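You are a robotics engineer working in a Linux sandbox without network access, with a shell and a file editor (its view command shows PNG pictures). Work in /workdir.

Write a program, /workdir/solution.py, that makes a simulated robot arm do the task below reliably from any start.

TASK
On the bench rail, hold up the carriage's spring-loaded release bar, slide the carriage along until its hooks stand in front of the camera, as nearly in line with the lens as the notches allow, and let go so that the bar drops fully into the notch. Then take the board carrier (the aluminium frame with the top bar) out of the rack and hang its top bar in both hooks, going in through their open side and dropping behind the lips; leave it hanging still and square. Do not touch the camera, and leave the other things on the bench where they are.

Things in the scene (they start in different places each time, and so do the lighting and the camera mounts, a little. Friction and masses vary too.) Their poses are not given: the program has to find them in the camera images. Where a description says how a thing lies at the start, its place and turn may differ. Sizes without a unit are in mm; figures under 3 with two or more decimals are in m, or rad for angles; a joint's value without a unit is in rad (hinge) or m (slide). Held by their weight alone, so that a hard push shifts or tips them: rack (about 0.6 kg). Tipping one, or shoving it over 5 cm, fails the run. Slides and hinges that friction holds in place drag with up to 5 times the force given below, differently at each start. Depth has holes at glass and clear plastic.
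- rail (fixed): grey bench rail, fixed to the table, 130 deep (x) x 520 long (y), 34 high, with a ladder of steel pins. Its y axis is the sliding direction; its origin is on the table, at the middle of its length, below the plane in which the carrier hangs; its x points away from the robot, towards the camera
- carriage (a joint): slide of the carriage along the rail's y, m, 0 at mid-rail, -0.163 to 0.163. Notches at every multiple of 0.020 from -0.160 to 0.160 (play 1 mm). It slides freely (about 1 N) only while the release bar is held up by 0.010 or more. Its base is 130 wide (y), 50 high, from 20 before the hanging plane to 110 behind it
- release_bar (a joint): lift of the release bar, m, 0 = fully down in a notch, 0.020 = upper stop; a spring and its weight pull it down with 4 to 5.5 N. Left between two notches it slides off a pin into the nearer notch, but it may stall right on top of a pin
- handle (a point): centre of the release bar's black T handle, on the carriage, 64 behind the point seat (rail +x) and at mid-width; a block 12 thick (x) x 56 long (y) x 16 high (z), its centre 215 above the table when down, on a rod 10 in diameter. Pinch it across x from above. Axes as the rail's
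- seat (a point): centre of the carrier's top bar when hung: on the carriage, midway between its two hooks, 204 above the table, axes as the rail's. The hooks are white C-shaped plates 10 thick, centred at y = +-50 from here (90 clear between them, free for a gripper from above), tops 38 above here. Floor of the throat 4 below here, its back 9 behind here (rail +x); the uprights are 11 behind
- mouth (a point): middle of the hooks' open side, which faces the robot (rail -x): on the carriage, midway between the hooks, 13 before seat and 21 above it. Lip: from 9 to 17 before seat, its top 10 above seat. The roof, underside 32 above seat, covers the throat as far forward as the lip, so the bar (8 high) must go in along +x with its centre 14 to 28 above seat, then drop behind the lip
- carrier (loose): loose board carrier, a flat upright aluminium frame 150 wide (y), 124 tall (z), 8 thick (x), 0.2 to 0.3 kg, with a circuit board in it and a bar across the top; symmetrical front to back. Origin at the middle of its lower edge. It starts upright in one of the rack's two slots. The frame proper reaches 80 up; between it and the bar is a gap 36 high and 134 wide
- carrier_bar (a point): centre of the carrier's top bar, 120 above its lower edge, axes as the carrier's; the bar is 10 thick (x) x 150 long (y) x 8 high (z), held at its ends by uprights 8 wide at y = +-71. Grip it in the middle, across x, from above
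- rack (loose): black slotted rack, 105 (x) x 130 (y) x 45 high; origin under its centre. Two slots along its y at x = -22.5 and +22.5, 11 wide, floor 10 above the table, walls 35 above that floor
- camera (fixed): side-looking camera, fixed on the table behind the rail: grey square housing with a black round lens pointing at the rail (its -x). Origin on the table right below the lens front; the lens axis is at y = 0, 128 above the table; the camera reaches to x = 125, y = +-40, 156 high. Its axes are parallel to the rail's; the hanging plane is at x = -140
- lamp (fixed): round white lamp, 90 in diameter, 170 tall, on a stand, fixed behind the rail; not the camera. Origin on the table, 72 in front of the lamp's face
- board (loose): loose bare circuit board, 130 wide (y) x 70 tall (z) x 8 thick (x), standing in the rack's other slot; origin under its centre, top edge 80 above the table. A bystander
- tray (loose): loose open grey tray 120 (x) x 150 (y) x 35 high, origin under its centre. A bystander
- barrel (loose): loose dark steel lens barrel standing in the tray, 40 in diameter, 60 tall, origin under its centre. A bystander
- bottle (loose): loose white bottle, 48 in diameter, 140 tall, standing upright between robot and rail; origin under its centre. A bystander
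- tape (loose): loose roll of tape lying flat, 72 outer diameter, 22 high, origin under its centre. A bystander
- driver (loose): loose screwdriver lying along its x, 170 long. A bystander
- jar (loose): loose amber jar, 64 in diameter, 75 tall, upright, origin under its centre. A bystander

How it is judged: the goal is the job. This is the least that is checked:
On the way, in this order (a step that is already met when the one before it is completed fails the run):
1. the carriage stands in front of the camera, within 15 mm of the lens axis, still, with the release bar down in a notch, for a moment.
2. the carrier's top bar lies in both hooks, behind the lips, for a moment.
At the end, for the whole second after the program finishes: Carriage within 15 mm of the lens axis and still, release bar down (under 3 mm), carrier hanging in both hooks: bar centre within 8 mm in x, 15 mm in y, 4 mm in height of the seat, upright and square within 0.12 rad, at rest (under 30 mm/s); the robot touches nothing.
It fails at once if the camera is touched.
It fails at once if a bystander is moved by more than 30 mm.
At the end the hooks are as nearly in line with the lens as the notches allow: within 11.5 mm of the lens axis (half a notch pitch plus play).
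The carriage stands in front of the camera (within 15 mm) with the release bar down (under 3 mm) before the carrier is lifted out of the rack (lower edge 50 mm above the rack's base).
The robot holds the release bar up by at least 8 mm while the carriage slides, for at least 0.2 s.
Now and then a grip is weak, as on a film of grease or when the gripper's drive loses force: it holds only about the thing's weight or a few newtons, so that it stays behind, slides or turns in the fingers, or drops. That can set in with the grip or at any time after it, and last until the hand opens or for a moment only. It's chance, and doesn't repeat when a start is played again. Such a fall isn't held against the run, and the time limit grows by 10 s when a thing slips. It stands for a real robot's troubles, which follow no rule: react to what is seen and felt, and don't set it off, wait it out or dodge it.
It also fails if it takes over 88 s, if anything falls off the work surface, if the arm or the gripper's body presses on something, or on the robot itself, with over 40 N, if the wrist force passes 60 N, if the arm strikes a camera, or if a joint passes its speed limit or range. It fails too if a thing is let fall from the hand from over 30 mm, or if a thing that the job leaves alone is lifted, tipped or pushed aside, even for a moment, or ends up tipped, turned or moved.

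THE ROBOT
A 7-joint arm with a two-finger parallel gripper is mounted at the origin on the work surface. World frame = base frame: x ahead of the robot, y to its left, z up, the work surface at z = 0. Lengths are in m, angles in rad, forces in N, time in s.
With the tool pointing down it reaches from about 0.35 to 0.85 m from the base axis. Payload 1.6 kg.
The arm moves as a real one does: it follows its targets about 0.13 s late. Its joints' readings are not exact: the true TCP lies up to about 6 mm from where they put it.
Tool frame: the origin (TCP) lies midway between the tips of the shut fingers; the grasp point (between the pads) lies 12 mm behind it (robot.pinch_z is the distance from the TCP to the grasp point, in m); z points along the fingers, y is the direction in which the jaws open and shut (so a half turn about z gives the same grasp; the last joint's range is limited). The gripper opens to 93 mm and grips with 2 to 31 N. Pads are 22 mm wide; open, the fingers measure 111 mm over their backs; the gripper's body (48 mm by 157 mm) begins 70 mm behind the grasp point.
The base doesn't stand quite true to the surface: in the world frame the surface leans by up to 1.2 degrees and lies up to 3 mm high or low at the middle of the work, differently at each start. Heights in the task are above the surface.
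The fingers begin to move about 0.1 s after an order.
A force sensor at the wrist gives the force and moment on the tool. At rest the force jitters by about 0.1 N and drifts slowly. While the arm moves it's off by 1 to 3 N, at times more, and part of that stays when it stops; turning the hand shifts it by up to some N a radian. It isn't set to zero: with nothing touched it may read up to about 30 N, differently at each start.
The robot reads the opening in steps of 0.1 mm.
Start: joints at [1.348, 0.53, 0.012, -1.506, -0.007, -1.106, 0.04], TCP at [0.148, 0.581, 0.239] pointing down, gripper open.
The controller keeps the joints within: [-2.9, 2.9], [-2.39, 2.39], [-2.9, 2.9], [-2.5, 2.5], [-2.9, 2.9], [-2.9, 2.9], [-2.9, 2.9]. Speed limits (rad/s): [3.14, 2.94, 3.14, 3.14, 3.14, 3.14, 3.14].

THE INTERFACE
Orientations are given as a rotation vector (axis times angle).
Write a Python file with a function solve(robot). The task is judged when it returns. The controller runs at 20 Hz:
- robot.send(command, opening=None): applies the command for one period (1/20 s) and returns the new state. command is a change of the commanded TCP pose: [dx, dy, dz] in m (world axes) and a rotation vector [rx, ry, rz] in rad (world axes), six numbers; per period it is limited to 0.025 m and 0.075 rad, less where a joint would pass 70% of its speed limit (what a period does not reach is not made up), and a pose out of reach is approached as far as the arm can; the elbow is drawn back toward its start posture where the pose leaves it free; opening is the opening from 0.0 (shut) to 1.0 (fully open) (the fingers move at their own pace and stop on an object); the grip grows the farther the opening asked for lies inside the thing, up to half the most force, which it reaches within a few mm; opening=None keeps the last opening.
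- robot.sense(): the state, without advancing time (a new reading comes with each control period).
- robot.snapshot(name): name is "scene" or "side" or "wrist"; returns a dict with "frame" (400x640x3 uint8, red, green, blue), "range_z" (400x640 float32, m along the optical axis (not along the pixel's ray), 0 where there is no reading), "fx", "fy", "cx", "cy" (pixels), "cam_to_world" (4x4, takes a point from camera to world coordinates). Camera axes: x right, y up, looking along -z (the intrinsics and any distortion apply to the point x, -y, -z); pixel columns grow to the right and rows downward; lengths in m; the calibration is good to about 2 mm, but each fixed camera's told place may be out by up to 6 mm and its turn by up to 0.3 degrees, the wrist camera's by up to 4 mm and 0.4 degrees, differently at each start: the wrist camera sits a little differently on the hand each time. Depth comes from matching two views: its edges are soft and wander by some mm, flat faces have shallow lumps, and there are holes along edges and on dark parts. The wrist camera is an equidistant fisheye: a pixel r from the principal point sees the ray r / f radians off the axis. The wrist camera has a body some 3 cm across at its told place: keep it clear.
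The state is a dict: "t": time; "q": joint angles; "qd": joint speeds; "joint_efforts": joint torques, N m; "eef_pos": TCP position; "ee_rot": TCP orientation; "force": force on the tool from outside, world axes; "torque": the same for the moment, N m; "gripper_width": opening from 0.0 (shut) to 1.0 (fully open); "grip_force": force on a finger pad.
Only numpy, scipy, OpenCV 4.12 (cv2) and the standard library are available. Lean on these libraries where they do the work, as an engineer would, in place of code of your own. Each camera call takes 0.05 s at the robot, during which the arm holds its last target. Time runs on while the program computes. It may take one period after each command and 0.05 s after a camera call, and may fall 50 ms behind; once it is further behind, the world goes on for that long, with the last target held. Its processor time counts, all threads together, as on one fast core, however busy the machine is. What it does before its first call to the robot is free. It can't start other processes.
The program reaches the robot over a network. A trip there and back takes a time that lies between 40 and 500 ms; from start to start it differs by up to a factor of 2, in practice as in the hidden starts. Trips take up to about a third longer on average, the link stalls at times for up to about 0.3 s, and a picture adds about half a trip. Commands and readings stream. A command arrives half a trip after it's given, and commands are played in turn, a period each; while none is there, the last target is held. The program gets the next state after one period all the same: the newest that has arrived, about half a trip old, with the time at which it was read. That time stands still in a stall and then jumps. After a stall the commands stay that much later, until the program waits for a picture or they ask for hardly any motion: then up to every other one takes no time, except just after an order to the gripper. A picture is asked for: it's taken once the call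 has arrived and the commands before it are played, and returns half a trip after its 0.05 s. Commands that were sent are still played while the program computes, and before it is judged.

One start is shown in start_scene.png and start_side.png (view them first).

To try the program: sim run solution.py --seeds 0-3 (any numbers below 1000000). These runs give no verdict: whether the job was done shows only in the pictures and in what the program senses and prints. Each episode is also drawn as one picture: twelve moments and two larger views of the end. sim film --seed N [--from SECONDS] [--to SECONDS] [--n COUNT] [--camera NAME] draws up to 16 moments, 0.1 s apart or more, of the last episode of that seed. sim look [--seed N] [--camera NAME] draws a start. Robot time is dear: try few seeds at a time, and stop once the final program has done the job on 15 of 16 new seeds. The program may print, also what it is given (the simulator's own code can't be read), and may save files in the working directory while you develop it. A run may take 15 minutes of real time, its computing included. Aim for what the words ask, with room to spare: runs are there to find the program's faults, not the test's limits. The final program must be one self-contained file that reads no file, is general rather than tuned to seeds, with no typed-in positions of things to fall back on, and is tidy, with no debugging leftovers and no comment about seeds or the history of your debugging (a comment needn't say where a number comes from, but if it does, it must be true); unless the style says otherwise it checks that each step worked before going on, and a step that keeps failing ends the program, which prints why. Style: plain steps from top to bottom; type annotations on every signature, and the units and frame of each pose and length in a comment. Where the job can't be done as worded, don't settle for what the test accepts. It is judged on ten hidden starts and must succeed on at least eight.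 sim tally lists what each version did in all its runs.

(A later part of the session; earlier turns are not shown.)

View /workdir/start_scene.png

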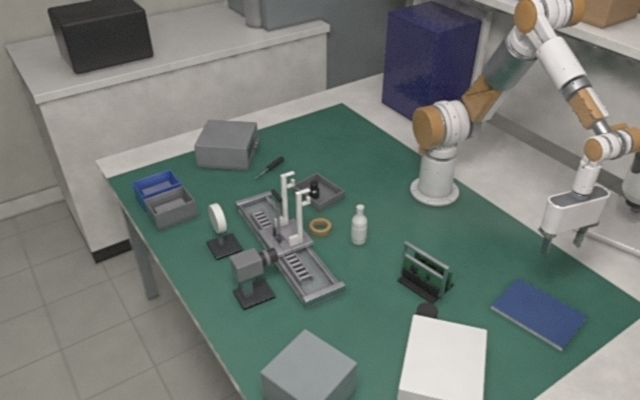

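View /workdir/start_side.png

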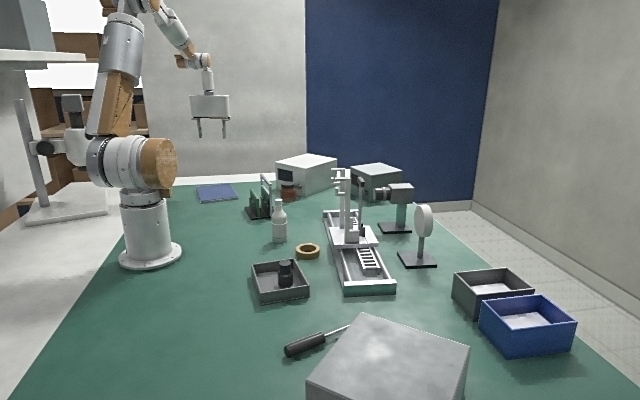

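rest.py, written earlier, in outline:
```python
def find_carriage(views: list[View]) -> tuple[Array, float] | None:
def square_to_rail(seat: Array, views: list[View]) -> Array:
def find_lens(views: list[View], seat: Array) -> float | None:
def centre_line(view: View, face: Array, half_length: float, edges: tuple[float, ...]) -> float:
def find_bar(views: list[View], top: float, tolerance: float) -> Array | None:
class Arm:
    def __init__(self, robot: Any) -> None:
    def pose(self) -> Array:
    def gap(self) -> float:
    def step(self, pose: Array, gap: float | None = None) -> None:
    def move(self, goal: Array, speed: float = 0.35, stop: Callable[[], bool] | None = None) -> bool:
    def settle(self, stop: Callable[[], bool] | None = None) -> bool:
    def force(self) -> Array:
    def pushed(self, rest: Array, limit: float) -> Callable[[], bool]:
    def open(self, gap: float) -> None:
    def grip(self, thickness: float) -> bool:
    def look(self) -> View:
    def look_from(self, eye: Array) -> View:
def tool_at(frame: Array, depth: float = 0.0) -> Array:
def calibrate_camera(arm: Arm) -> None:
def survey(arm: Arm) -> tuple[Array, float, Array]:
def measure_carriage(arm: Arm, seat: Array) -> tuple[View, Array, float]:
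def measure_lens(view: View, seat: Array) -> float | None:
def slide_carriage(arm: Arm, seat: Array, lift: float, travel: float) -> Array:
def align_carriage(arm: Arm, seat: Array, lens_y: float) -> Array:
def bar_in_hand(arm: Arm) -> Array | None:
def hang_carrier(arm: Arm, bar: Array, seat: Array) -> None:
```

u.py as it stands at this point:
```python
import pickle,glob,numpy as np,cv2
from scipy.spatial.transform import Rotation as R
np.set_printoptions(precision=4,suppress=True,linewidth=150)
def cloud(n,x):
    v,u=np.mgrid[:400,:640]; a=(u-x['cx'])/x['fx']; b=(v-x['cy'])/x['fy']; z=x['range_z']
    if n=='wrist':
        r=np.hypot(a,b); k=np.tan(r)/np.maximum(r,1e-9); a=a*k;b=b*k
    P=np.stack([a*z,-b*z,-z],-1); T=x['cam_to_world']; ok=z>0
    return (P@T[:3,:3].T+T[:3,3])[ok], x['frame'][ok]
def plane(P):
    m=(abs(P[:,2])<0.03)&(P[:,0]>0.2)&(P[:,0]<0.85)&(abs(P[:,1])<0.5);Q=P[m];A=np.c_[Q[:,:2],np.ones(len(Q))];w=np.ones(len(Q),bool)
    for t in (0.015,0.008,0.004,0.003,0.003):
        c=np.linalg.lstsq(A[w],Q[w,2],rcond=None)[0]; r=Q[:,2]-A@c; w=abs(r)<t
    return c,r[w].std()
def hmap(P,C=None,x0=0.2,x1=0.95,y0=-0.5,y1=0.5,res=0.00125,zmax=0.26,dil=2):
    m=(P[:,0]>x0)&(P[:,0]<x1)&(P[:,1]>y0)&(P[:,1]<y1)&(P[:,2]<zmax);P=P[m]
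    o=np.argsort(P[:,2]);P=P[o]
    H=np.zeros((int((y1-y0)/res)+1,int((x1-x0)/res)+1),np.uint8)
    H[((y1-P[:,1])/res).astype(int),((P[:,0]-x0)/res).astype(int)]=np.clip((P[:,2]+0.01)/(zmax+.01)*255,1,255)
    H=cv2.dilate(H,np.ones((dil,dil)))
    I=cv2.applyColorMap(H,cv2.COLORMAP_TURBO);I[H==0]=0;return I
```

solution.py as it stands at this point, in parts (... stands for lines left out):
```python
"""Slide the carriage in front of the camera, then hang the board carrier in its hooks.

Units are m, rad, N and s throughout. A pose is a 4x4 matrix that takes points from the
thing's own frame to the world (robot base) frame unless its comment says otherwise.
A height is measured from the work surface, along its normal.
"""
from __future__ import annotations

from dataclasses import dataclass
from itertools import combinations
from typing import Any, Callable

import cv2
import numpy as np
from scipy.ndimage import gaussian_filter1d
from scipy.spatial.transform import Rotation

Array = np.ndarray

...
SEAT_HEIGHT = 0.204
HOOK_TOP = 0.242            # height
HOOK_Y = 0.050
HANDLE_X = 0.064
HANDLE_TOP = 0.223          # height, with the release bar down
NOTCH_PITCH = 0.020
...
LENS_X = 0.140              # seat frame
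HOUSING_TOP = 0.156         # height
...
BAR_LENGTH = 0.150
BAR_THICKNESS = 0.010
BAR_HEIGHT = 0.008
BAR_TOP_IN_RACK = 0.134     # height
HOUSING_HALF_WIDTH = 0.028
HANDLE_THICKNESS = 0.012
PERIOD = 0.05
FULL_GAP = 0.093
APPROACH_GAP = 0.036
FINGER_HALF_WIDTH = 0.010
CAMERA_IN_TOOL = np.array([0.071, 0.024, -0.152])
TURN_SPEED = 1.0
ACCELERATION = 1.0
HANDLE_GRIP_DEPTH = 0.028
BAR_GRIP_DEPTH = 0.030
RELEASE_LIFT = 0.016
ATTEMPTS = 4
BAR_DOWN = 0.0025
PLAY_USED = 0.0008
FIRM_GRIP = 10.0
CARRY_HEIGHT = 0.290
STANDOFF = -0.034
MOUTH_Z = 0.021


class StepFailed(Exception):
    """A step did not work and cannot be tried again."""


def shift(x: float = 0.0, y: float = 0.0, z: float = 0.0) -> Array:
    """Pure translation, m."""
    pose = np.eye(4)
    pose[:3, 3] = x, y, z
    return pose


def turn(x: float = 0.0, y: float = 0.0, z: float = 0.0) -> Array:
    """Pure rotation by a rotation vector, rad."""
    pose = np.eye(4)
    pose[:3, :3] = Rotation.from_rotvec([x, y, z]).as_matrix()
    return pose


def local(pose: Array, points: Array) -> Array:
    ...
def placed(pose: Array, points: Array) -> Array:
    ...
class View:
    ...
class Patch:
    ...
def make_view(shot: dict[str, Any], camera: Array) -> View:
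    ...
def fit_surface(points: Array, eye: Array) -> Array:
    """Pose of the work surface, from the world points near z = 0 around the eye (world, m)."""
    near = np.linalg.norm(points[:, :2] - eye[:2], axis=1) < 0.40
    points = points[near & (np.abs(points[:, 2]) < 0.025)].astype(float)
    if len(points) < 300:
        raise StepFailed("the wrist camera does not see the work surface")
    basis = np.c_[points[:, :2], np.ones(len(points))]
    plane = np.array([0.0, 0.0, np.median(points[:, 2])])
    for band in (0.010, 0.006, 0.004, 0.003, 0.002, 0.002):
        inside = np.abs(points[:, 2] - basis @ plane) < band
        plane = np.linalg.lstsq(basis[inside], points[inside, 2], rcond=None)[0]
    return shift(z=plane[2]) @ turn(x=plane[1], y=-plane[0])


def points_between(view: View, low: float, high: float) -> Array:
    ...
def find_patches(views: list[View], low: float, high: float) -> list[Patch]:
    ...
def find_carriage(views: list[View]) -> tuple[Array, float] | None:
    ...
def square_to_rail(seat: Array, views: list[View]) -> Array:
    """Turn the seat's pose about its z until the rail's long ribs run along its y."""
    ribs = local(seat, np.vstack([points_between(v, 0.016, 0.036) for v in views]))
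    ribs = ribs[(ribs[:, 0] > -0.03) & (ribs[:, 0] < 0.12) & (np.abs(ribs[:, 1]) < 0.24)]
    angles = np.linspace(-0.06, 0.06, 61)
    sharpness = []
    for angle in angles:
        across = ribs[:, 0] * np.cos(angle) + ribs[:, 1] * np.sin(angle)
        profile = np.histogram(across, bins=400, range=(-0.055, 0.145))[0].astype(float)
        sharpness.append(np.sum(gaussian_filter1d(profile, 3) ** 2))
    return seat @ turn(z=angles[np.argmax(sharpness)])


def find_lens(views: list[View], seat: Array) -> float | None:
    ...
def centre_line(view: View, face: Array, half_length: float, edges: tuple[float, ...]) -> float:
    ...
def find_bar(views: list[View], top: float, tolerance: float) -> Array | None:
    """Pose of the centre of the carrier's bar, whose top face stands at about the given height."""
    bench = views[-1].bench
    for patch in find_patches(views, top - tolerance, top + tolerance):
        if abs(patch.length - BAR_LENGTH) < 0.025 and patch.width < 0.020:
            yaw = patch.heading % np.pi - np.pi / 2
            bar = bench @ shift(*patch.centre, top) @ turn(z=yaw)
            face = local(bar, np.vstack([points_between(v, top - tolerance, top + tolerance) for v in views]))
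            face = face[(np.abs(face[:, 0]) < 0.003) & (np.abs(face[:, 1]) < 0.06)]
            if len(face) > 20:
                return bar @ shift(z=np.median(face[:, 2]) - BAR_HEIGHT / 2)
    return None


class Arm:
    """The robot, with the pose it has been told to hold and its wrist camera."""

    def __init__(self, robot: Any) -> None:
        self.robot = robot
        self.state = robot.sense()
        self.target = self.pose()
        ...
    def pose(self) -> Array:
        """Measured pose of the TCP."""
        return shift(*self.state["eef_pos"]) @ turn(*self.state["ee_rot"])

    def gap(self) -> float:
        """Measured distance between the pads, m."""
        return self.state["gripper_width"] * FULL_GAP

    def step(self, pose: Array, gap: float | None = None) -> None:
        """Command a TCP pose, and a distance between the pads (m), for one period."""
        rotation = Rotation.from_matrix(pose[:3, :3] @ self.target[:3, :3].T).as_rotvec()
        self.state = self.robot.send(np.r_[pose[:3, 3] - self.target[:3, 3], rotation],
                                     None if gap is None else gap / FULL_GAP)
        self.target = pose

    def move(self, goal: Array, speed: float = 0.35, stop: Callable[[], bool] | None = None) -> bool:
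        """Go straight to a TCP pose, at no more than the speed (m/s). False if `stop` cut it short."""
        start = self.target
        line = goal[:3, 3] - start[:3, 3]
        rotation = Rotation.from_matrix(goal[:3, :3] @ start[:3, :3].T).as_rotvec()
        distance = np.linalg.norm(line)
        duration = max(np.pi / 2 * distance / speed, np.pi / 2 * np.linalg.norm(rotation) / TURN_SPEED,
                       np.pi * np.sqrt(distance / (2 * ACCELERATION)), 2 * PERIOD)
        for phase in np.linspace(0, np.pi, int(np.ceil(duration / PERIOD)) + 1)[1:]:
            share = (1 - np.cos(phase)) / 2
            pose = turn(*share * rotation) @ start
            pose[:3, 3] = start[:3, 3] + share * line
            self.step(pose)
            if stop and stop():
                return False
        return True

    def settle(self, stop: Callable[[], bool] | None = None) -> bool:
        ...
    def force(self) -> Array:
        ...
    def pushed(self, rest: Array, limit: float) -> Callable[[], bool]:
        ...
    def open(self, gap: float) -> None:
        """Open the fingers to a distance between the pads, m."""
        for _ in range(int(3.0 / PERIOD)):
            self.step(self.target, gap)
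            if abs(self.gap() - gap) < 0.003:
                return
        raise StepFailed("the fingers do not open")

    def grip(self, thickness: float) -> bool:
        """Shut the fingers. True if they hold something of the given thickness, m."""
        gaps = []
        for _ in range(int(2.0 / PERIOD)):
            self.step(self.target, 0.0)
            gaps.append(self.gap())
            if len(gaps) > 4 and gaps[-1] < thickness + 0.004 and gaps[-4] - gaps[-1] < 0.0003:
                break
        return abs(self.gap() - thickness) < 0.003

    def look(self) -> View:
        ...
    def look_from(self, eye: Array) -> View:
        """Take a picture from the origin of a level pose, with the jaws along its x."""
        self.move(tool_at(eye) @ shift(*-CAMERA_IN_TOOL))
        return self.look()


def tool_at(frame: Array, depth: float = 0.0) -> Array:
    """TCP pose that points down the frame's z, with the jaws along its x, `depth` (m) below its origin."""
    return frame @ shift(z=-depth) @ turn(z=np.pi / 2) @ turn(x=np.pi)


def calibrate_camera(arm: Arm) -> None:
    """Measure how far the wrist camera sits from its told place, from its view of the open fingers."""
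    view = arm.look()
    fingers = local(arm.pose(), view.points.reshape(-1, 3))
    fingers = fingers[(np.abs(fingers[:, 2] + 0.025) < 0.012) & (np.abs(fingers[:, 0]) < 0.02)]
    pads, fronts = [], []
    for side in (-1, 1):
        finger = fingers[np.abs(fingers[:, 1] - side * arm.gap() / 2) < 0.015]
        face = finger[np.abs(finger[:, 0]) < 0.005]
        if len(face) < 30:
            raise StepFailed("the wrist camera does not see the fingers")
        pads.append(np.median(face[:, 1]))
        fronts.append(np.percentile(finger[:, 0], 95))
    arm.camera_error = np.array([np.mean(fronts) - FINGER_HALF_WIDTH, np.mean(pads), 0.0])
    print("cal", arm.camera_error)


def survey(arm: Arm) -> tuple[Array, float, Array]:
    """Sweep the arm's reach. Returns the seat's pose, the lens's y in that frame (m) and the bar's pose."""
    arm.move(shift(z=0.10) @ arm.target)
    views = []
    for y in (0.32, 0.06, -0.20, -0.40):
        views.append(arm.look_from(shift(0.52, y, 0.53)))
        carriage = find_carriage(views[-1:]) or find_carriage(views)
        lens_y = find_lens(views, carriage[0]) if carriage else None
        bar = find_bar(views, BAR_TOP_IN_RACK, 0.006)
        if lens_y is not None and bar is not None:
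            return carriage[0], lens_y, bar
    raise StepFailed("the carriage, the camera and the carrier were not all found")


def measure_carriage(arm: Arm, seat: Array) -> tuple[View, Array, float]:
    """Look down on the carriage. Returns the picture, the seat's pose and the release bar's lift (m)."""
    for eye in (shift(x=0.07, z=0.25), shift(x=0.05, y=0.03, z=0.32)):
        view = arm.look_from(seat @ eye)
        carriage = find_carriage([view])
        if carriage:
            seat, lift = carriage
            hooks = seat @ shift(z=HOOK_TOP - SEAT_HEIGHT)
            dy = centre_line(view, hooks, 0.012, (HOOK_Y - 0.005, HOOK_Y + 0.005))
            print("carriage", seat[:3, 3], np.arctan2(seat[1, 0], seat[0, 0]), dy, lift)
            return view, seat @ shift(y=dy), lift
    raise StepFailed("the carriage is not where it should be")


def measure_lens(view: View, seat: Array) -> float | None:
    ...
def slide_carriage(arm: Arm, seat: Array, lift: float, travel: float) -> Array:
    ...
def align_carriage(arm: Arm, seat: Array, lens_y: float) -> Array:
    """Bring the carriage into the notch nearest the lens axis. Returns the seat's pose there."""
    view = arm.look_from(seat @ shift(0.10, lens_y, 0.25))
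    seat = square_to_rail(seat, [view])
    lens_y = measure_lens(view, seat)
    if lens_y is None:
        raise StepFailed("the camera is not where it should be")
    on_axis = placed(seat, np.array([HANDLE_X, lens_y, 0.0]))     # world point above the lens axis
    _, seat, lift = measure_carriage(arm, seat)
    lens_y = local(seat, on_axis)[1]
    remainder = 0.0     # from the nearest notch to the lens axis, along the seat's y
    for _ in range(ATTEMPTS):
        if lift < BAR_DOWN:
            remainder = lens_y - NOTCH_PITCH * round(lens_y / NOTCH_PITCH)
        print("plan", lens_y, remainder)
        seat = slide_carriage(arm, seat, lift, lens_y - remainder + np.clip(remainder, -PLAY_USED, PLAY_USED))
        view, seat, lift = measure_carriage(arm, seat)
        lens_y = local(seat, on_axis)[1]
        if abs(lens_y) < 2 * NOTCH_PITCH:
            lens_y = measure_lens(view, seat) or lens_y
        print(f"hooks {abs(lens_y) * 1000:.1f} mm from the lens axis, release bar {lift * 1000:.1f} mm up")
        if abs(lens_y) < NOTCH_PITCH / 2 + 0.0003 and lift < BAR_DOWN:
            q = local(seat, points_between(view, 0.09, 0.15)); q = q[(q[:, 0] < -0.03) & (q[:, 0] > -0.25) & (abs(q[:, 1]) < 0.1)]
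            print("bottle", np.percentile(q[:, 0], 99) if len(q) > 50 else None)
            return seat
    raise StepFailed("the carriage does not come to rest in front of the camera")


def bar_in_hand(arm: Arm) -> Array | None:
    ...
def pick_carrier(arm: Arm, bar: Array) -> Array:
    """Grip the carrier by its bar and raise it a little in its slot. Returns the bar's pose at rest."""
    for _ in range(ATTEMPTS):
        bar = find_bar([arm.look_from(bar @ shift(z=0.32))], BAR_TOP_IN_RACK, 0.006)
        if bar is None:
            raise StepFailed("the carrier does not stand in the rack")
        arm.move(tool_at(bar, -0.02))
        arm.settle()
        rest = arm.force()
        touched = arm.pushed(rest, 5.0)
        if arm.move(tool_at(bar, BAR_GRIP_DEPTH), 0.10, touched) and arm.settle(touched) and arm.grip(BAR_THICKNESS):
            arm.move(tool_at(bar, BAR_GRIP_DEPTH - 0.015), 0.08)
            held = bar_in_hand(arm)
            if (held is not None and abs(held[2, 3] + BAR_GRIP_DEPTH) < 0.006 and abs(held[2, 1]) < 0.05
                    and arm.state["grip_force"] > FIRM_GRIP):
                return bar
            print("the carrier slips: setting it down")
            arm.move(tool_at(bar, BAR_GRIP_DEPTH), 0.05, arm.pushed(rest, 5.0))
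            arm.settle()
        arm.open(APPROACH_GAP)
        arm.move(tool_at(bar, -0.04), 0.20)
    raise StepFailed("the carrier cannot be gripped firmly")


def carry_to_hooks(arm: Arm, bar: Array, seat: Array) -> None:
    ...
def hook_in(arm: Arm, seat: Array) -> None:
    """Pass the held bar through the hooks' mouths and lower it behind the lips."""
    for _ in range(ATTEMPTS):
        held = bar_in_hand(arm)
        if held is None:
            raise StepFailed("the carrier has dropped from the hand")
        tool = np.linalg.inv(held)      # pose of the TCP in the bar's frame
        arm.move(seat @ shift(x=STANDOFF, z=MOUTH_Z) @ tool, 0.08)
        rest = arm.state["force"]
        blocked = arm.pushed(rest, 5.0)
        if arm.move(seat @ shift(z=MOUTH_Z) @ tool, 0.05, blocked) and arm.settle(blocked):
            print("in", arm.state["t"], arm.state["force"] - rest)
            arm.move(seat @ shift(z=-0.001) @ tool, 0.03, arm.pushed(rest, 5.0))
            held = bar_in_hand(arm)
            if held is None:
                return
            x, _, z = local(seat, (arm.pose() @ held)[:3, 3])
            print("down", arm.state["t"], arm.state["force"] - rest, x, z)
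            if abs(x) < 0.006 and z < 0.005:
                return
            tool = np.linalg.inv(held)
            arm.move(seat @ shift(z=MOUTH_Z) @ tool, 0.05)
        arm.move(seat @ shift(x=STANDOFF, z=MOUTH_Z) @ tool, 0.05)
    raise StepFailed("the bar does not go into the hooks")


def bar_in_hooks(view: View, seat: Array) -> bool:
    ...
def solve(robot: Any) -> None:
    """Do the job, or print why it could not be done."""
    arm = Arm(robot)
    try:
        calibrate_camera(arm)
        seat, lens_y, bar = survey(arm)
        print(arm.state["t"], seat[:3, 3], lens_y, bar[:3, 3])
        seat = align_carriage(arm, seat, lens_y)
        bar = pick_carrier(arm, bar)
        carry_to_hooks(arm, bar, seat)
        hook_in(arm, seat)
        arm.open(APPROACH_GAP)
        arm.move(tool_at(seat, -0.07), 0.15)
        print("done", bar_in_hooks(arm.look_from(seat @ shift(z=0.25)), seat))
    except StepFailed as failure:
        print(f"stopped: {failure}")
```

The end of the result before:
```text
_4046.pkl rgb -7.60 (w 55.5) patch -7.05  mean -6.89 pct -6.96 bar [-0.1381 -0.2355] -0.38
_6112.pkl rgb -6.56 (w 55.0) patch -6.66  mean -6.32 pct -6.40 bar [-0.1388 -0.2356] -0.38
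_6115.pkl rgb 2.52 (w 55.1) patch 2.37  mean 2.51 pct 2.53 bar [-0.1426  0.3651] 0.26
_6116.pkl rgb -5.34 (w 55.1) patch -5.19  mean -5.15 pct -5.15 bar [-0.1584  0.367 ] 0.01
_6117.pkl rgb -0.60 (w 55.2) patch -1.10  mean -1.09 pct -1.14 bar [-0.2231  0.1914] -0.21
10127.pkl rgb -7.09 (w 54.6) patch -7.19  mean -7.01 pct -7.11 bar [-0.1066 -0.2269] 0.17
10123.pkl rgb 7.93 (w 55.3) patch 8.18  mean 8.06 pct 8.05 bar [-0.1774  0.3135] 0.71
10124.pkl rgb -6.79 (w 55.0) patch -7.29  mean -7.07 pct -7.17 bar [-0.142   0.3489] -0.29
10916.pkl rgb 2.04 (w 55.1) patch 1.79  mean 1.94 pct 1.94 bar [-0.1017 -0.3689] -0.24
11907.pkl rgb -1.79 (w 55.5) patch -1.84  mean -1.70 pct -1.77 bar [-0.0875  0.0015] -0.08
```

```bash
cd /workdir; cp solution.py v1.py; cat > solution.py <<'E'
"""Slide the carriage in front of the camera, then hang the board carrier in its hooks.

Units are m, rad, N and s throughout. A pose is a 4x4 matrix that takes points from the
thing's own frame to the world (robot base) frame, unless its comment names another frame.
A height is measured from the work surface along its normal.

Frames: "seat" has its origin at the seat and the rail's axes; "bar" has its origin at the
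centre of the carrier's top bar and the carrier's axes; "bench" has z along the surface's
normal and its origin on the surface; "tool" is the robot's TCP frame.

Everything is measured with the wrist camera, whose errors largely cancel between seeing a
thing and reaching for it.
"""
from itertools import combinations, product
from typing import Any, Callable, NamedTuple

import cv2
import numpy as np
from scipy.ndimage import gaussian_filter1d
from scipy.spatial.transform import Rotation

Array = np.ndarray

# Carriage and bench camera, m.
SEAT_HEIGHT = 0.204
HOOK_TOP = 0.242            # height
HOOK_Y = 0.050              # seat frame
LIP_FRONT_X = -0.017        # seat frame
MOUTH_Z = 0.021             # seat frame
HANDLE_X = 0.064            # seat frame
HANDLE_TOP = 0.223          # height, with the release bar down
HANDLE_THICKNESS = 0.012
NOTCH_PITCH = 0.020
LENS_X = 0.140              # seat frame
HOUSING_TOP = 0.156         # height

# Carrier, m.
BAR_LENGTH = 0.150
BAR_THICKNESS = 0.010
BAR_HEIGHT = 0.008
BAR_TOP_IN_RACK = 0.134     # height
SLOT_MIDDLE_Z = -0.1025     # bar frame: half way up the slot's walls

# Robot.
PERIOD = 0.05               # s
FULL_GAP = 0.093            # m between the pads
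FINGER_HALF_WIDTH = 0.010   # m, along the tool's x, as the depth picture shows it
BODY_HALF_SIZE = (0.0785, 0.024)    # m, along the jaws and across them
BODY_ABOVE_TCP = 0.082      # m

# Choices.
ATTEMPTS = 4
TURN_SPEED = 1.0            # rad/s
ACCELERATION = 1.0          # m/s^2
APPROACH_GAP = 0.036        # m between the pads
HANDLE_GRIP_DEPTH = 0.028   # m from the handle's top down to the TCP
BAR_GRIP_DEPTH = 0.030      # m from the bar's centre down to the TCP
RELEASE_LIFT = 0.016        # m, between the 0.010 that frees the carriage and the stop at 0.020
RELEASE_DOWN = 0.0025       # m, the most lift that counts as down in a notch
PLAY_USED = 0.0008          # m of the notch's play that is taken up towards the lens
CARRY_HEIGHT = 0.300        # m, of the bar: the carrier's lower edge clears the bottle
STANDOFF_X = -0.034         # m, seat frame: where the bar waits in front of the lips
FIRM_GRIP = 10.0            # N on a pad


class StepFailed(Exception):
    """A step did not work and cannot be tried again."""


# ---------------------------------------------------------------- geometry

def shift(x: float = 0.0, y: float = 0.0, z: float = 0.0) -> Array:
    """Pure translation, m."""
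    pose = np.eye(4)
    pose[:3, 3] = x, y, z
    return pose


def turn(x: float = 0.0, y: float = 0.0, z: float = 0.0) -> Array:
    """Pure rotation by a rotation vector, rad."""
    pose = np.eye(4)
    pose[:3, :3] = Rotation.from_rotvec([x, y, z]).as_matrix()
    return pose


def local(pose: Array, points: Array) -> Array:
    """Points (..., 3), m, from the frame in which the pose is given into the pose's own frame."""
    return (points - pose[:3, 3]) @ pose[:3, :3]


def placed(pose: Array, points: Array) -> Array:
    """Points (..., 3), m, from the pose's own frame into the frame in which it is given."""
    return points @ pose[:3, :3].T + pose[:3, 3]


def tool_at(frame: Array, depth: float = 0.0) -> Array:
    """TCP pose that points down the frame's z, with the jaws along its x, `depth` (m) below its origin."""
    return frame @ shift(z=-depth) @ turn(z=np.pi / 2) @ turn(x=np.pi)


# ---------------------------------------------------------------- seeing

class View(NamedTuple):
    """One depth picture of the wrist camera."""
    points: Array       # rows x columns x 3, world frame, m; NaN where there is no depth
    height: Array       # rows x columns, m
    bench: Array        # pose of the bench frame as this picture shows it


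class Patch(NamedTuple):
    """What lies within a band of heights, seen from above in the bench frame."""
    centre: Array       # x, y, m
    length: float       # m
    width: float        # m
    heading: float      # direction of the long side, rad


def unproject(shot: dict[str, Any]) -> Array:
    """Points (rows x columns x 3) of a fisheye depth picture, camera frame, m; NaN in holes."""
    depth = np.where(shot["range_z"] > 0, shot["range_z"], np.nan)
    rows, columns = np.indices(depth.shape, dtype=np.float32)
    right, up = (columns - shot["cx"]) / shot["fx"], (shot["cy"] - rows) / shot["fy"]
    angle = np.maximum(np.hypot(right, up), 1e-6)
    spread = depth * np.tan(angle) / angle
    return np.dstack([right * spread, up * spread, -depth])


def make_view(shot: dict[str, Any], camera: Array) -> View:
    """Place a depth picture in the world by the camera's pose, and fit the work surface in it."""
    points = placed(camera, unproject(shot))
    low = points[::4, ::4].reshape(-1, 3)
    low = low[(np.abs(low[:, 2]) < 0.025) & (np.linalg.norm(low[:, :2] - camera[:2, 3], axis=1) < 0.40)]
    if len(low) < 300:
        raise StepFailed("the wrist camera does not see the work surface")
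    basis = np.c_[low[:, :2], np.ones(len(low))]
    plane = np.array([0.0, 0.0, np.median(low[:, 2])])      # slope in x, slope in y, z at the base (m)
    for band in (0.010, 0.006, 0.004, 0.003, 0.002, 0.002):
        inside = np.abs(low[:, 2] - basis @ plane) < band
        plane = np.linalg.lstsq(basis[inside], low[inside, 2], rcond=None)[0]
    bench = shift(z=plane[2]) @ turn(x=plane[1], y=-plane[0])
    return View(points, (points - bench[:3, 3]) @ bench[:3, 2], bench)


def points_between(views: list[View], low: float, high: float) -> Array:
    """World points (n, 3) between two heights (m), without the strays along depth edges."""
    found = []
    for view in views:
        mask = ((view.height > low) & (view.height < high)).astype(np.uint8)
        solid = cv2.morphologyEx(mask | np.isnan(view.height), cv2.MORPH_OPEN, np.ones((3, 3), np.uint8))
        crowded = cv2.boxFilter(mask, -1, (3, 3), normalize=False) >= 5
        found.append(view.points[(mask & solid & crowded) > 0])
    return np.vstack(found)


def find_patches(views: list[View], low: float, high: float) -> list[Patch]:
    """Connected patches between two heights (m), in the bench frame of the last view."""
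    flat = local(views[-1].bench, points_between(views, low, high))[:, :2]
    flat = flat[np.abs(flat).max(axis=1) < 1.0]
    if len(flat) == 0:
        return []
    cells = ((flat - flat.min(axis=0)) / 0.002).astype(int)
    grid = np.zeros(cells.max(axis=0) + 1, np.uint8)
    grid[cells[:, 0], cells[:, 1]] = 1
    labels = cv2.connectedComponents(cv2.dilate(grid, np.ones((2, 2), np.uint8)))[1][cells[:, 0], cells[:, 1]]
    patches = []
    for label in np.flatnonzero(np.bincount(labels) >= 30):
        member = flat[labels == label]
        axes = np.linalg.eigh(np.cov(member.T))[1][:, ::-1]
        start, end = np.percentile(member @ axes, [1, 99], axis=0)
        patches.append(Patch(axes @ (start + end) / 2, *(end - start), np.arctan2(axes[1, 0], axes[0, 0])))
    return patches


def square_to_rail(seat: Array, views: list[View]) -> Array:
    """Turn the seat's pose about its z until the rail's long ribs run along its y."""
    ribs = local(seat, points_between(views, 0.016, 0.036))
    ribs = ribs[(ribs[:, 0] > -0.03) & (ribs[:, 0] < 0.12) & (np.abs(ribs[:, 1]) < 0.24)]
    if len(ribs) < 200:
        return seat
    angles = np.linspace(-0.06, 0.06, 61)
    sharpness = []
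    for angle in angles:
        across = ribs[:, 0] * np.cos(angle) + ribs[:, 1] * np.sin(angle)
        profile = np.histogram(across, bins=400, range=(-0.055, 0.145))[0].astype(float)
        sharpness.append(np.sum(gaussian_filter1d(profile, 3) ** 2))
    return seat @ turn(z=angles[np.argmax(sharpness)])


def find_carriage(views: list[View]) -> tuple[Array, float] | None:
    """Pose of the seat and lift of the release bar (m), from the tops of the hooks and the handle."""
    bench = views[-1].bench
    hooks = [p for p in find_patches(views, HOOK_TOP - 0.005, HOOK_TOP + 0.004)
             if 0.028 < p.length < 0.048 and p.width < 0.018]
    handles = [p for p in find_patches(views, HANDLE_TOP - 0.006, HANDLE_TOP + 0.020)
               if 0.044 < p.length < 0.068 and p.width < 0.022]
    for (first, second), handle in product(combinations(hooks, 2), handles):
        span = second.centre - first.centre
        middle = (first.centre + second.centre) / 2
        back = np.array([span[1], -span[0]]) / np.linalg.norm(span)
        back *= np.sign(back @ (handle.centre - middle))
        origin = handle.centre - HANDLE_X * back
        if abs(np.linalg.norm(span) - 2 * HOOK_Y) > 0.008 or np.linalg.norm(origin - middle) > 0.012:
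            continue
        seat = square_to_rail(bench @ shift(*origin, SEAT_HEIGHT) @ turn(z=np.arctan2(back[1], back[0])), views)
        seat = seat @ shift(y=local(seat, placed(bench, np.r_[middle, HOOK_TOP]))[1])
        x, y, z = local(seat, points_between(views, 0.21, 0.25)).T
        z = z + SEAT_HEIGHT
        on_handle = (np.abs(x - HANDLE_X) < 0.004) & (np.abs(y) < 0.022)
        on_hooks = (np.abs(x) < 0.014) & (np.abs(np.abs(y) - HOOK_Y) < 0.003) & (z > HOOK_TOP - 0.006)
        if min(on_handle.sum(), on_hooks.sum()) >= 10:
            excess = np.median(z[on_hooks]) - HOOK_TOP
            return seat @ shift(z=excess), np.median(z[on_handle]) - excess - HANDLE_TOP
    return None


def find_lens(views: list[View], seat: Array) -> float | None:
    """The lens axis's y in the seat frame, m, from the square top of the camera's housing."""
    for patch in find_patches(views, HOUSING_TOP - 0.005, HOUSING_TOP + 0.004):
        x, y, _ = local(seat, placed(views[-1].bench, np.r_[patch.centre, HOUSING_TOP]))
        if LENS_X + 0.05 < x < LENS_X + 0.125 and abs(y) < 0.34 and patch.width > 0.038 and patch.length < 0.10:
            return y
    return None


def find_bar(views: list[View]) -> Array | None:
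    """Pose of the bar of the carrier standing in the rack, with its x away from the robot."""
    band = BAR_TOP_IN_RACK - 0.006, BAR_TOP_IN_RACK + 0.006
    for patch in find_patches(views, *band):
        if abs(patch.length - BAR_LENGTH) > 0.025 or patch.width > 0.020:
            continue
        bar = views[-1].bench @ shift(*patch.centre, BAR_TOP_IN_RACK) @ turn(z=patch.heading % np.pi - np.pi / 2)
        x, y, z = local(bar, points_between(views, band[0], band[1] + 0.02)).T
        top = z[(np.abs(x) < 0.003) & (np.abs(y) < 0.06) & (z < 0.006)]
        above = (np.abs(x) < 0.025) & (np.abs(y) < 0.06) & (z > 0.010)     # the wall of a taller thing
        if len(top) > 20 and above.sum() < 0.2 * len(top):
            return bar @ shift(z=np.median(top) - BAR_HEIGHT / 2)
    return None


def bar_is_hung(view: View, seat: Array) -> bool:
    """Whether the bar lies behind the lips and on the throats' floors, next to each of the hooks."""
    points = local(seat, points_between([view], SEAT_HEIGHT - 0.002, SEAT_HEIGHT + 0.025))
    for side in (-1, 1):
        top = points[(np.abs(points[:, 0]) < 0.03) & (np.abs(points[:, 1] - side * 0.025) < 0.01)]
        if len(top) < 30 or abs(np.median(top[:, 0])) > 0.006 or abs(np.median(top[:, 2]) - BAR_HEIGHT / 2) > 0.003:
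            return False
    return True


# ---------------------------------------------------------------- the robot

class Arm:
    """The robot, with the pose it has been told to hold and its wrist camera."""

    def __init__(self, robot: Any) -> None:
        self.robot = robot
        self.state = robot.sense()
        self.target = self.pose()       # commanded pose of the TCP
        self.mount = np.eye(4)          # pose of the wrist camera in the tool frame
        self.mount_fix = np.eye(4)      # pose of the wrist camera in the frame of its told pose

    def pose(self) -> Array:
        """Measured pose of the TCP."""
        return shift(*self.state["eef_pos"]) @ turn(*self.state["ee_rot"])

    def gap(self) -> float:
        """Measured distance between the pads, m."""
        return self.state["gripper_width"] * FULL_GAP

    def holds(self, thickness: float) -> bool:
        """Whether the pads stand as far apart as a thing of this thickness (m) keeps them."""
        return abs(self.gap() - thickness) < 0.003

    def step(self, pose: Array, gap: float | None = None) -> None:
        """Command a TCP pose, and a distance between the pads (m), for one period."""
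        rotation = Rotation.from_matrix(pose[:3, :3] @ self.target[:3, :3].T).as_rotvec()
        self.state = self.robot.send(np.r_[pose[:3, 3] - self.target[:3, 3], rotation],
                                     None if gap is None else gap / FULL_GAP)
        self.target = pose

    def move(self, goal: Array, speed: float = 0.35, stop: Callable[[], bool] | None = None) -> bool:
        """Go straight to a TCP pose, at no more than the speed (m/s). False if `stop` cut it short."""
        start = self.target
        line = goal[:3, 3] - start[:3, 3]
        rotation = Rotation.from_matrix(goal[:3, :3] @ start[:3, :3].T).as_rotvec()
        distance = np.linalg.norm(line)
        duration = max(np.pi / 2 * distance / speed, np.pi / 2 * np.linalg.norm(rotation) / TURN_SPEED,
                       np.pi * np.sqrt(distance / (2 * ACCELERATION)), PERIOD)
        for phase in np.linspace(0, np.pi, int(np.ceil(duration / PERIOD)) + 1)[1:]:
            share = (1 - np.cos(phase)) / 2
            pose = turn(*share * rotation) @ start
            pose[:3, 3] = start[:3, 3] + share * line
            self.step(pose)
            if stop and stop():
                return False
        return True

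    def settle(self) -> None:
        """Wait until the arm has caught up with its target, or has had time enough to."""
        for _ in range(int(1.2 / PERIOD)):
            self.step(self.target)
            if (np.linalg.norm(self.state["eef_pos"] - self.target[:3, 3]) < 0.002
                    and np.abs(self.state["qd"]).max() < 0.025):
                return

    def reach(self, goal: Array, speed: float, limit: float, stop: Callable[[], bool] | None = None) -> bool:
        """Move from rest like `move` and settle. False if the wrist force changes by over `limit` (N)."""
        rest = self.state["force"]

        def hindered() -> bool:
            return np.linalg.norm(self.state["force"] - rest) > limit or bool(stop and stop())

        if self.move(goal, speed, hindered):
            self.settle()
            if not hindered():
                return True
        self.step(self.pose())      # take back the commands that run ahead of the arm
        self.settle()
        return False

    def open(self) -> None:
        """Open the fingers far enough to pass a bar or the handle."""
        for _ in range(int(3.0 / PERIOD)):
            self.step(self.target, APPROACH_GAP)
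            if abs(self.gap() - APPROACH_GAP) < 0.003:
                return
        raise StepFailed("the fingers do not open")

    def grip(self, thickness: float) -> bool:
        """Shut the fingers. True if they hold something of the given thickness, m."""
        gap, since = self.gap(), self.state["t"]
        for _ in range(int(2.0 / PERIOD)):
            self.step(self.target, 0.0)
            if abs(self.gap() - gap) > 0.0003:
                gap, since = self.gap(), self.state["t"]
            elif gap < thickness + 0.004 and self.state["t"] - since > 0.12:
                break
        return self.holds(thickness)

    def snapshot(self) -> dict[str, Any]:
        """Take a picture with the wrist camera."""
        shot = self.robot.snapshot("wrist")
        self.state = self.robot.sense()
        return shot

    def look_from(self, eye: Array) -> View:
        """Take a picture from the origin of a level pose, with the jaws along its x."""
        self.move(tool_at(eye) @ shift(*-self.mount[:3, 3]))
        self.settle()
        shot = self.snapshot()
        return make_view(shot, shot["cam_to_world"] @ self.mount_fix)

    def look_between_pads(self) -> Array:
        """Points (n, 3) in the plane midway between the pads, beside the fingers; tool frame, m."""
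        points = placed(self.mount, unproject(self.snapshot()).reshape(-1, 3))
        return points[(np.abs(points[:, 1]) < 0.003) & (points[:, 0] > 0.015) & (points[:, 0] < 0.12)]


def calibrate_camera(arm: Arm) -> None:
    """Measure where the wrist camera sits on the hand from its view of the open fingers."""
    shot = arm.snapshot()
    told = np.linalg.inv(arm.pose()) @ shot["cam_to_world"]     # tool frame
    points = placed(told, unproject(shot).reshape(-1, 3))
    points = points[(np.abs(points[:, 2] + 0.025) < 0.012) & (np.abs(points[:, 0]) < 0.02)]
    pads, fronts = [], []
    for side in (-1, 1):
        finger = points[np.abs(points[:, 1] - side * arm.gap() / 2) < 0.015]
        pad = finger[np.abs(finger[:, 0]) < 0.005]
        if len(pad) < 30:
            raise StepFailed("the wrist camera does not see the fingers")
        pads.append(np.median(pad[:, 1]))
        fronts.append(np.percentile(finger[:, 0], 95))
    arm.mount = shift(FINGER_HALF_WIDTH - np.mean(fronts), -np.mean(pads)) @ told
    arm.mount_fix = np.linalg.inv(told) @ arm.mount


def survey(arm: Arm) -> tuple[Array, float, Array]:
    """Sweep the arm's reach. Returns the seat's pose, the lens's y in that frame (m) and the bar's pose."""
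    arm.move(shift(z=0.10) @ arm.target)
    views = []
    carriage = bar = None
    for y in np.arange(0.32, -0.45, -0.17):     # world frame, m; neighbouring pictures overlap
        views.append(arm.look_from(shift(0.52, y, 0.53)))
        carriage = find_carriage(views[-1:]) or carriage or find_carriage(views[-3:])
        lens_y = find_lens(views, carriage[0]) if carriage else None
        if bar is None:
            bar = find_bar(views[-2:])
        if lens_y is not None and bar is not None:
            return carriage[0], lens_y, bar
    raise StepFailed(f"the {'carriage' if not carriage else 'carrier' if bar is None else 'camera'} was not found")


# ---------------------------------------------------------------- the carriage

def measure_carriage(arm: Arm, seat: Array) -> tuple[View, Array, float]:
    """Look straight down on the carriage, starting at the pose where its seat is expected.

    Returns the picture, the seat's pose and the release bar's lift (m).
    """
    eye = shift(x=0.07, z=0.25)     # seat frame
    for y in (0.0, 0.06, -0.06, 0.12, -0.12):
        view = arm.look_from(seat @ shift(y=y) @ eye)
        carriage = find_carriage([view])
        if carriage and abs(local(seat, carriage[0][:3, 3])[1] - y) > 0.012:
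            view = arm.look_from(carriage[0] @ eye)
            carriage = find_carriage([view])
        if carriage:
            return view, *carriage
    raise StepFailed("the carriage is not where it should be")


def handle_came_up(arm: Arm) -> bool:
    """Whether the handle still sits as deep in the fingers as it was gripped."""
    x, _, z = arm.look_between_pads().T
    top = z[(x < 0.024) & (z > -0.05) & (z < 0.0)]
    return len(top) > 30 and np.median(top) < -HANDLE_GRIP_DEPTH + 0.004


def slide_carriage(arm: Arm, seat: Array, lift: float, travel: float) -> Array:
    """Hold the release bar up, slide by `travel` along the seat's y (m), lower the bar and let go.

    `lift` is the bar's lift beforehand (m). Returns the pose where the seat should now be.
    """
    start = seat @ shift(x=HANDLE_X, z=HANDLE_TOP - SEAT_HEIGHT)     # top of the handle, bar down
    goal = start @ shift(y=travel)
    arm.move(tool_at(start, -0.04))
    arm.open()
    arm.settle()
    if (arm.reach(tool_at(start, HANDLE_GRIP_DEPTH - lift), 0.10, 8.0)
            and arm.grip(HANDLE_THICKNESS)
            and arm.reach(tool_at(start, HANDLE_GRIP_DEPTH - RELEASE_LIFT), 0.05, 20.0)
            and handle_came_up(arm)
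            and arm.reach(tool_at(goal, HANDLE_GRIP_DEPTH - RELEASE_LIFT), 0.08, 15.0,
                          lambda: not arm.holds(HANDLE_THICKNESS))):
        arm.reach(tool_at(goal, HANDLE_GRIP_DEPTH - 0.002), 0.04, 12.0)
    else:
        print("the handle slipped or the carriage was held back")
    arm.open()
    slid = local(start, arm.target[:3, 3])[1]
    arm.move(tool_at(start @ shift(y=slid), -0.05), 0.20)
    return seat @ shift(y=slid)


def align_carriage(arm: Arm, seat: Array, lens_y: float) -> Array:
    """Bring the carriage into the notch nearest the lens axis, which lies near `lens_y` (seat frame, m).

    Returns the seat's pose there.
    """
    view = arm.look_from(seat @ shift(0.10, lens_y, 0.25))
    seat = square_to_rail(seat, [view])
    lens_y = find_lens([view], seat)
    if lens_y is None:
        raise StepFailed("the camera is not where it should be")
    on_axis = placed(seat, np.array([HANDLE_X, lens_y, 0.0]))     # world point above the lens axis, m
    _, seat, lift = measure_carriage(arm, seat)
    lens_y = local(seat, on_axis)[1]
    remainder = 0.0     # m along the seat's y, from the nearest notch to the lens axis
    for _ in range(ATTEMPTS):
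        if lift < RELEASE_DOWN:
            remainder = lens_y - NOTCH_PITCH * round(lens_y / NOTCH_PITCH)
        seat = slide_carriage(arm, seat, lift, lens_y - remainder + np.clip(remainder, -PLAY_USED, PLAY_USED))
        view, seat, lift = measure_carriage(arm, seat)
        lens_y = local(seat, on_axis)[1]
        if abs(lens_y) < 2 * NOTCH_PITCH:       # hooks and camera in one picture measure it best
            lens_y = find_lens([view], seat) or lens_y
        print(f"hooks {abs(lens_y) * 1000:.1f} mm from the lens axis, release bar {lift * 1000:.1f} mm up")
        if abs(lens_y) < NOTCH_PITCH / 2 and lift < RELEASE_DOWN:
            return seat
    raise StepFailed("the carriage does not come to rest in front of the camera")


# ---------------------------------------------------------------- the carrier

def choose_grasp(bar: Array, seat: Array) -> Array:
    """Pose at which to grip the bar: its own, unless the gripper's body would meet a hook there.

    Then the grip moves along the bar, or leans the carrier within the play of its slot.
    """
    outline = np.array(list(product(np.linspace(LIP_FRONT_X, 0.025, 8),
                                    (-HOOK_Y - 0.005, -HOOK_Y + 0.005, HOOK_Y - 0.005, HOOK_Y + 0.005),
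                                    (-0.012, HOOK_TOP - SEAT_HEIGHT))))     # seat frame, m
    hooks = placed(seat, outline)
    best, widest = bar, -np.inf
    for lean, along in product((0.0, -0.035, -0.07), (0.0, 0.008, -0.008, 0.016, -0.016, 0.024, -0.024)):
        grasp = bar @ shift(y=along, z=SLOT_MIDDLE_Z) @ turn(y=lean) @ shift(z=-SLOT_MIDDLE_Z)
        clearance = (np.abs(local(grasp, hooks)[:, :2]) - BODY_HALF_SIZE).max(axis=1).min()
        if clearance > 0.005:
            return grasp
        if clearance > widest:
            best, widest = grasp, clearance
    if widest < 0.0:
        raise StepFailed("the hooks leave the gripper no room above the rack")
    return best


def bar_in_hand(arm: Arm) -> Array | None:
    """Pose of the held bar in the tool frame, from the half of it that lies under the wrist camera."""
    points = arm.look_between_pads()
    x, _, z = points.T
    votes, slope, top = 0, 0.0, 0.0     # the bar's top face is the line z = top + slope * x
    for candidate in np.linspace(-0.44, 0.44, 45):
        counts, edges = np.histogram(z - candidate * x, bins=50, range=(-0.05, 0.0))
        pairs = counts[:-1] + counts[1:]
        if pairs.max() > votes:
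            votes, slope, top = pairs.max(), candidate, edges[np.argmax(pairs) + 1]
    if votes < 300 or not arm.holds(BAR_THICKNESS):
        return None
    face = np.abs(z - top - slope * x) < 0.0015
    slope, top = np.polyfit(x[face], z[face], 1)
    line = shift(z=top) @ turn(y=-np.arctan(slope))
    end = np.percentile(local(line, points[face])[:, 0], 99.5) + 0.001      # depth rounds the corner off
    return line @ shift(x=end - BAR_LENGTH / 2, z=BAR_HEIGHT / 2) @ np.linalg.inv(tool_at(np.eye(4)))


def pick_carrier(arm: Arm, bar: Array, seat: Array) -> Array:
    """Grip the carrier whose bar is near the given pose and try the grip within the slot.

    Returns the pose of the grip on the bar as it stood in the rack.
    """
    for _ in range(ATTEMPTS):
        bar = find_bar([arm.look_from(bar @ shift(z=0.32))])
        if bar is None:
            raise StepFailed("the carrier is neither standing in the rack nor hanging in the hooks")
        grasp = choose_grasp(bar, seat)
        arm.move(tool_at(grasp, -0.035))
        arm.settle()
        if arm.reach(tool_at(grasp, BAR_GRIP_DEPTH), 0.10, 6.0) and arm.grip(BAR_THICKNESS):
            arm.reach(tool_at(grasp, BAR_GRIP_DEPTH - 0.015), 0.08, 12.0)
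            held = bar_in_hand(arm)
            if (held is not None and abs(held[2, 3] + BAR_GRIP_DEPTH) < 0.004 and abs(held[2, 1]) < 0.05
                    and arm.state["grip_force"] > FIRM_GRIP):
                return grasp
            depth = BAR_GRIP_DEPTH if held is None else np.clip(-held[2, 3], BAR_GRIP_DEPTH - 0.015, BAR_GRIP_DEPTH)
            arm.reach(tool_at(grasp, depth), 0.05, 8.0)
        print("no firm grip on the carrier")
        arm.open()
        arm.move(tool_at(grasp, -0.04), 0.20)
    raise StepFailed("the carrier cannot be gripped firmly")


def carry_to_hooks(arm: Arm, grasp: Array, seat: Array) -> bool:
    """Take the carrier out of the rack and over the bystanders to the front of the hooks. False if it drops."""
    def dropped() -> bool:
        return not arm.holds(BAR_THICKNESS)

    above_rack = grasp @ shift(z=CARRY_HEIGHT - BAR_TOP_IN_RACK)
    above_front = seat @ shift(x=STANDOFF_X - 0.02, z=CARRY_HEIGHT - SEAT_HEIGHT)
    front = seat @ shift(x=STANDOFF_X, z=MOUTH_Z)
    return all(arm.move(tool_at(pose, BAR_GRIP_DEPTH), speed, dropped)
               for pose, speed in ((above_rack, 0.22), (above_front, 0.30), (front, 0.15)))


def hook_in(arm: Arm, seat: Array) -> None:
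    """Pass the bar through the hooks' mouths and lower it behind the lips, until it is there or gone."""
    for _ in range(2 * ATTEMPTS):
        arm.settle()
        held = bar_in_hand(arm)
        if held is None:
            return
        tool = np.linalg.inv(held)      # pose of the TCP in the bar frame
        x, _, z = local(seat, placed(arm.pose(), held[:3, 3]))
        behind_lips = x > -0.005
        if behind_lips and z < 0.003:
            return
        if not behind_lips:
            arm.move(seat @ shift(x=STANDOFF_X, z=z) @ tool, 0.06)
            arm.move(seat @ shift(x=STANDOFF_X, z=MOUTH_Z) @ tool, 0.08)
            behind_lips = arm.reach(seat @ shift(z=MOUTH_Z) @ tool, 0.05, 6.0)
        if behind_lips:
            arm.reach(seat @ shift(z=-0.0005) @ tool, 0.03, 10.0)
    raise StepFailed("the bar does not go into the hooks")


def hang_carrier(arm: Arm, bar: Array, seat: Array) -> None:
    """Move the carrier, whose bar is near the given pose, from the rack into the hooks."""
    for _ in range(ATTEMPTS):
        grasp = pick_carrier(arm, bar, seat)
        if carry_to_hooks(arm, grasp, seat):
            hook_in(arm, seat)
        arm.open()
        arm.move(shift(z=max(0.0, CARRY_HEIGHT - 0.02 - arm.target[2, 3])) @ arm.target, 0.15)
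        if bar_is_hung(arm.look_from(seat @ shift(z=0.25)), seat):
            return
        print("the carrier is not in the hooks")
    raise StepFailed("the carrier does not stay in the hand")


def solve(robot: Any) -> None:
    """Do the job, or print why it could not be done."""
    arm = Arm(robot)
    try:
        calibrate_camera(arm)
        seat, lens_y, bar = survey(arm)
        seat = align_carriage(arm, seat, lens_y)
        hang_carrier(arm, bar, seat)
        print("the carrier hangs in both hooks")
    except StepFailed as failure:
        print(f"stopped: {failure}")
E
cat > v.py <<'E'
from u import *
from solution import *
import time
for f in sorted(glob.glob('data/r_*')):
    D=pickle.load(open(f,'rb'))
    V=[make_view(x,x['cam_to_world']) for n,x,s in D['snaps'][1:]]
    t=time.process_time()
    print(f[-9:],''.join('C' if find_carriage([v]) else '.' for v in V),''.join('B' if find_bar([v]) is not None else '.' for v in V), (time.process_time()-t)/len(V))
# grasp feasibility map
for yaw in (0,0.3,-0.6):
  for x in (-.11,-.1,-.09,-.08,-.07):
    r=''
    for y in np.arange(-.15,.151,.01):
        b=shift(x,y,.13)@turn(z=yaw)
        try: g=choose_grasp(b,shift(z=.204)); r+='.' if np.allclose(g,b) else ('s' if g[2,2]>0.99999 else 'L')
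        except StepFailed: r+='X'
    print(yaw,x,r)
E
python3 v.py
```

```text
_4046.pkl .C..CC....C ..B...BB... 0.010422757363636364
_6112.pkl .C..CC....C ..B...B.... 0.010125897181818192
_6115.pkl .C.CC....C B....B.... 0.011161371599999992
_6116.pkl .C.CC....C B....B.... 0.011210048399999995
_6117.pkl .C.CC....C B....B.... 0.011209193699999976
10126.pkl .... B... 0.00499754625000004
10127.pkl ....CC....C .BB...B.... 0.009930296181818198
10123.pkl .C.CC....C B....B.... 0.011094903299999981
10124.pkl .C.CC....C B....B.... 0.011090804300000024
10916.pkl .C..CC....C ..B...B.... 0.010294935181818192
11907.pkl .CCCCC...C B.B.BB.... 0.013671487999999999
0 -0.11 ...............................
0 -0.1 .......ssLLsss...ssLLsss.......
0 -0.09 .......ssLLsss...ssLLsss.......
0 -0.08 .......sssXsss...sssXsss.......
0 -0.07 .......sssXsss...sssXsss.......
0.3 -0.11 ...............................
0.3 -0.1 .........ss........ss..........
0.3 -0.09 .....ssLLsss...ssLLsss.........
0.3 -0.08 .....ssLLLss...ssLLLss.........
0.3 -0.07 .....ssLXsss...ssLXsss.........
-0.6 -0.11 ...............................
-0.6 -0.1 ............ss........ss.......
-0.6 -0.09 ...........ssss......ssss......
-0.6 -0.08 ...........sssLLs....sssLLs....
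-0.6 -0.07 ..........sssLLLss..sssLLLss...
```

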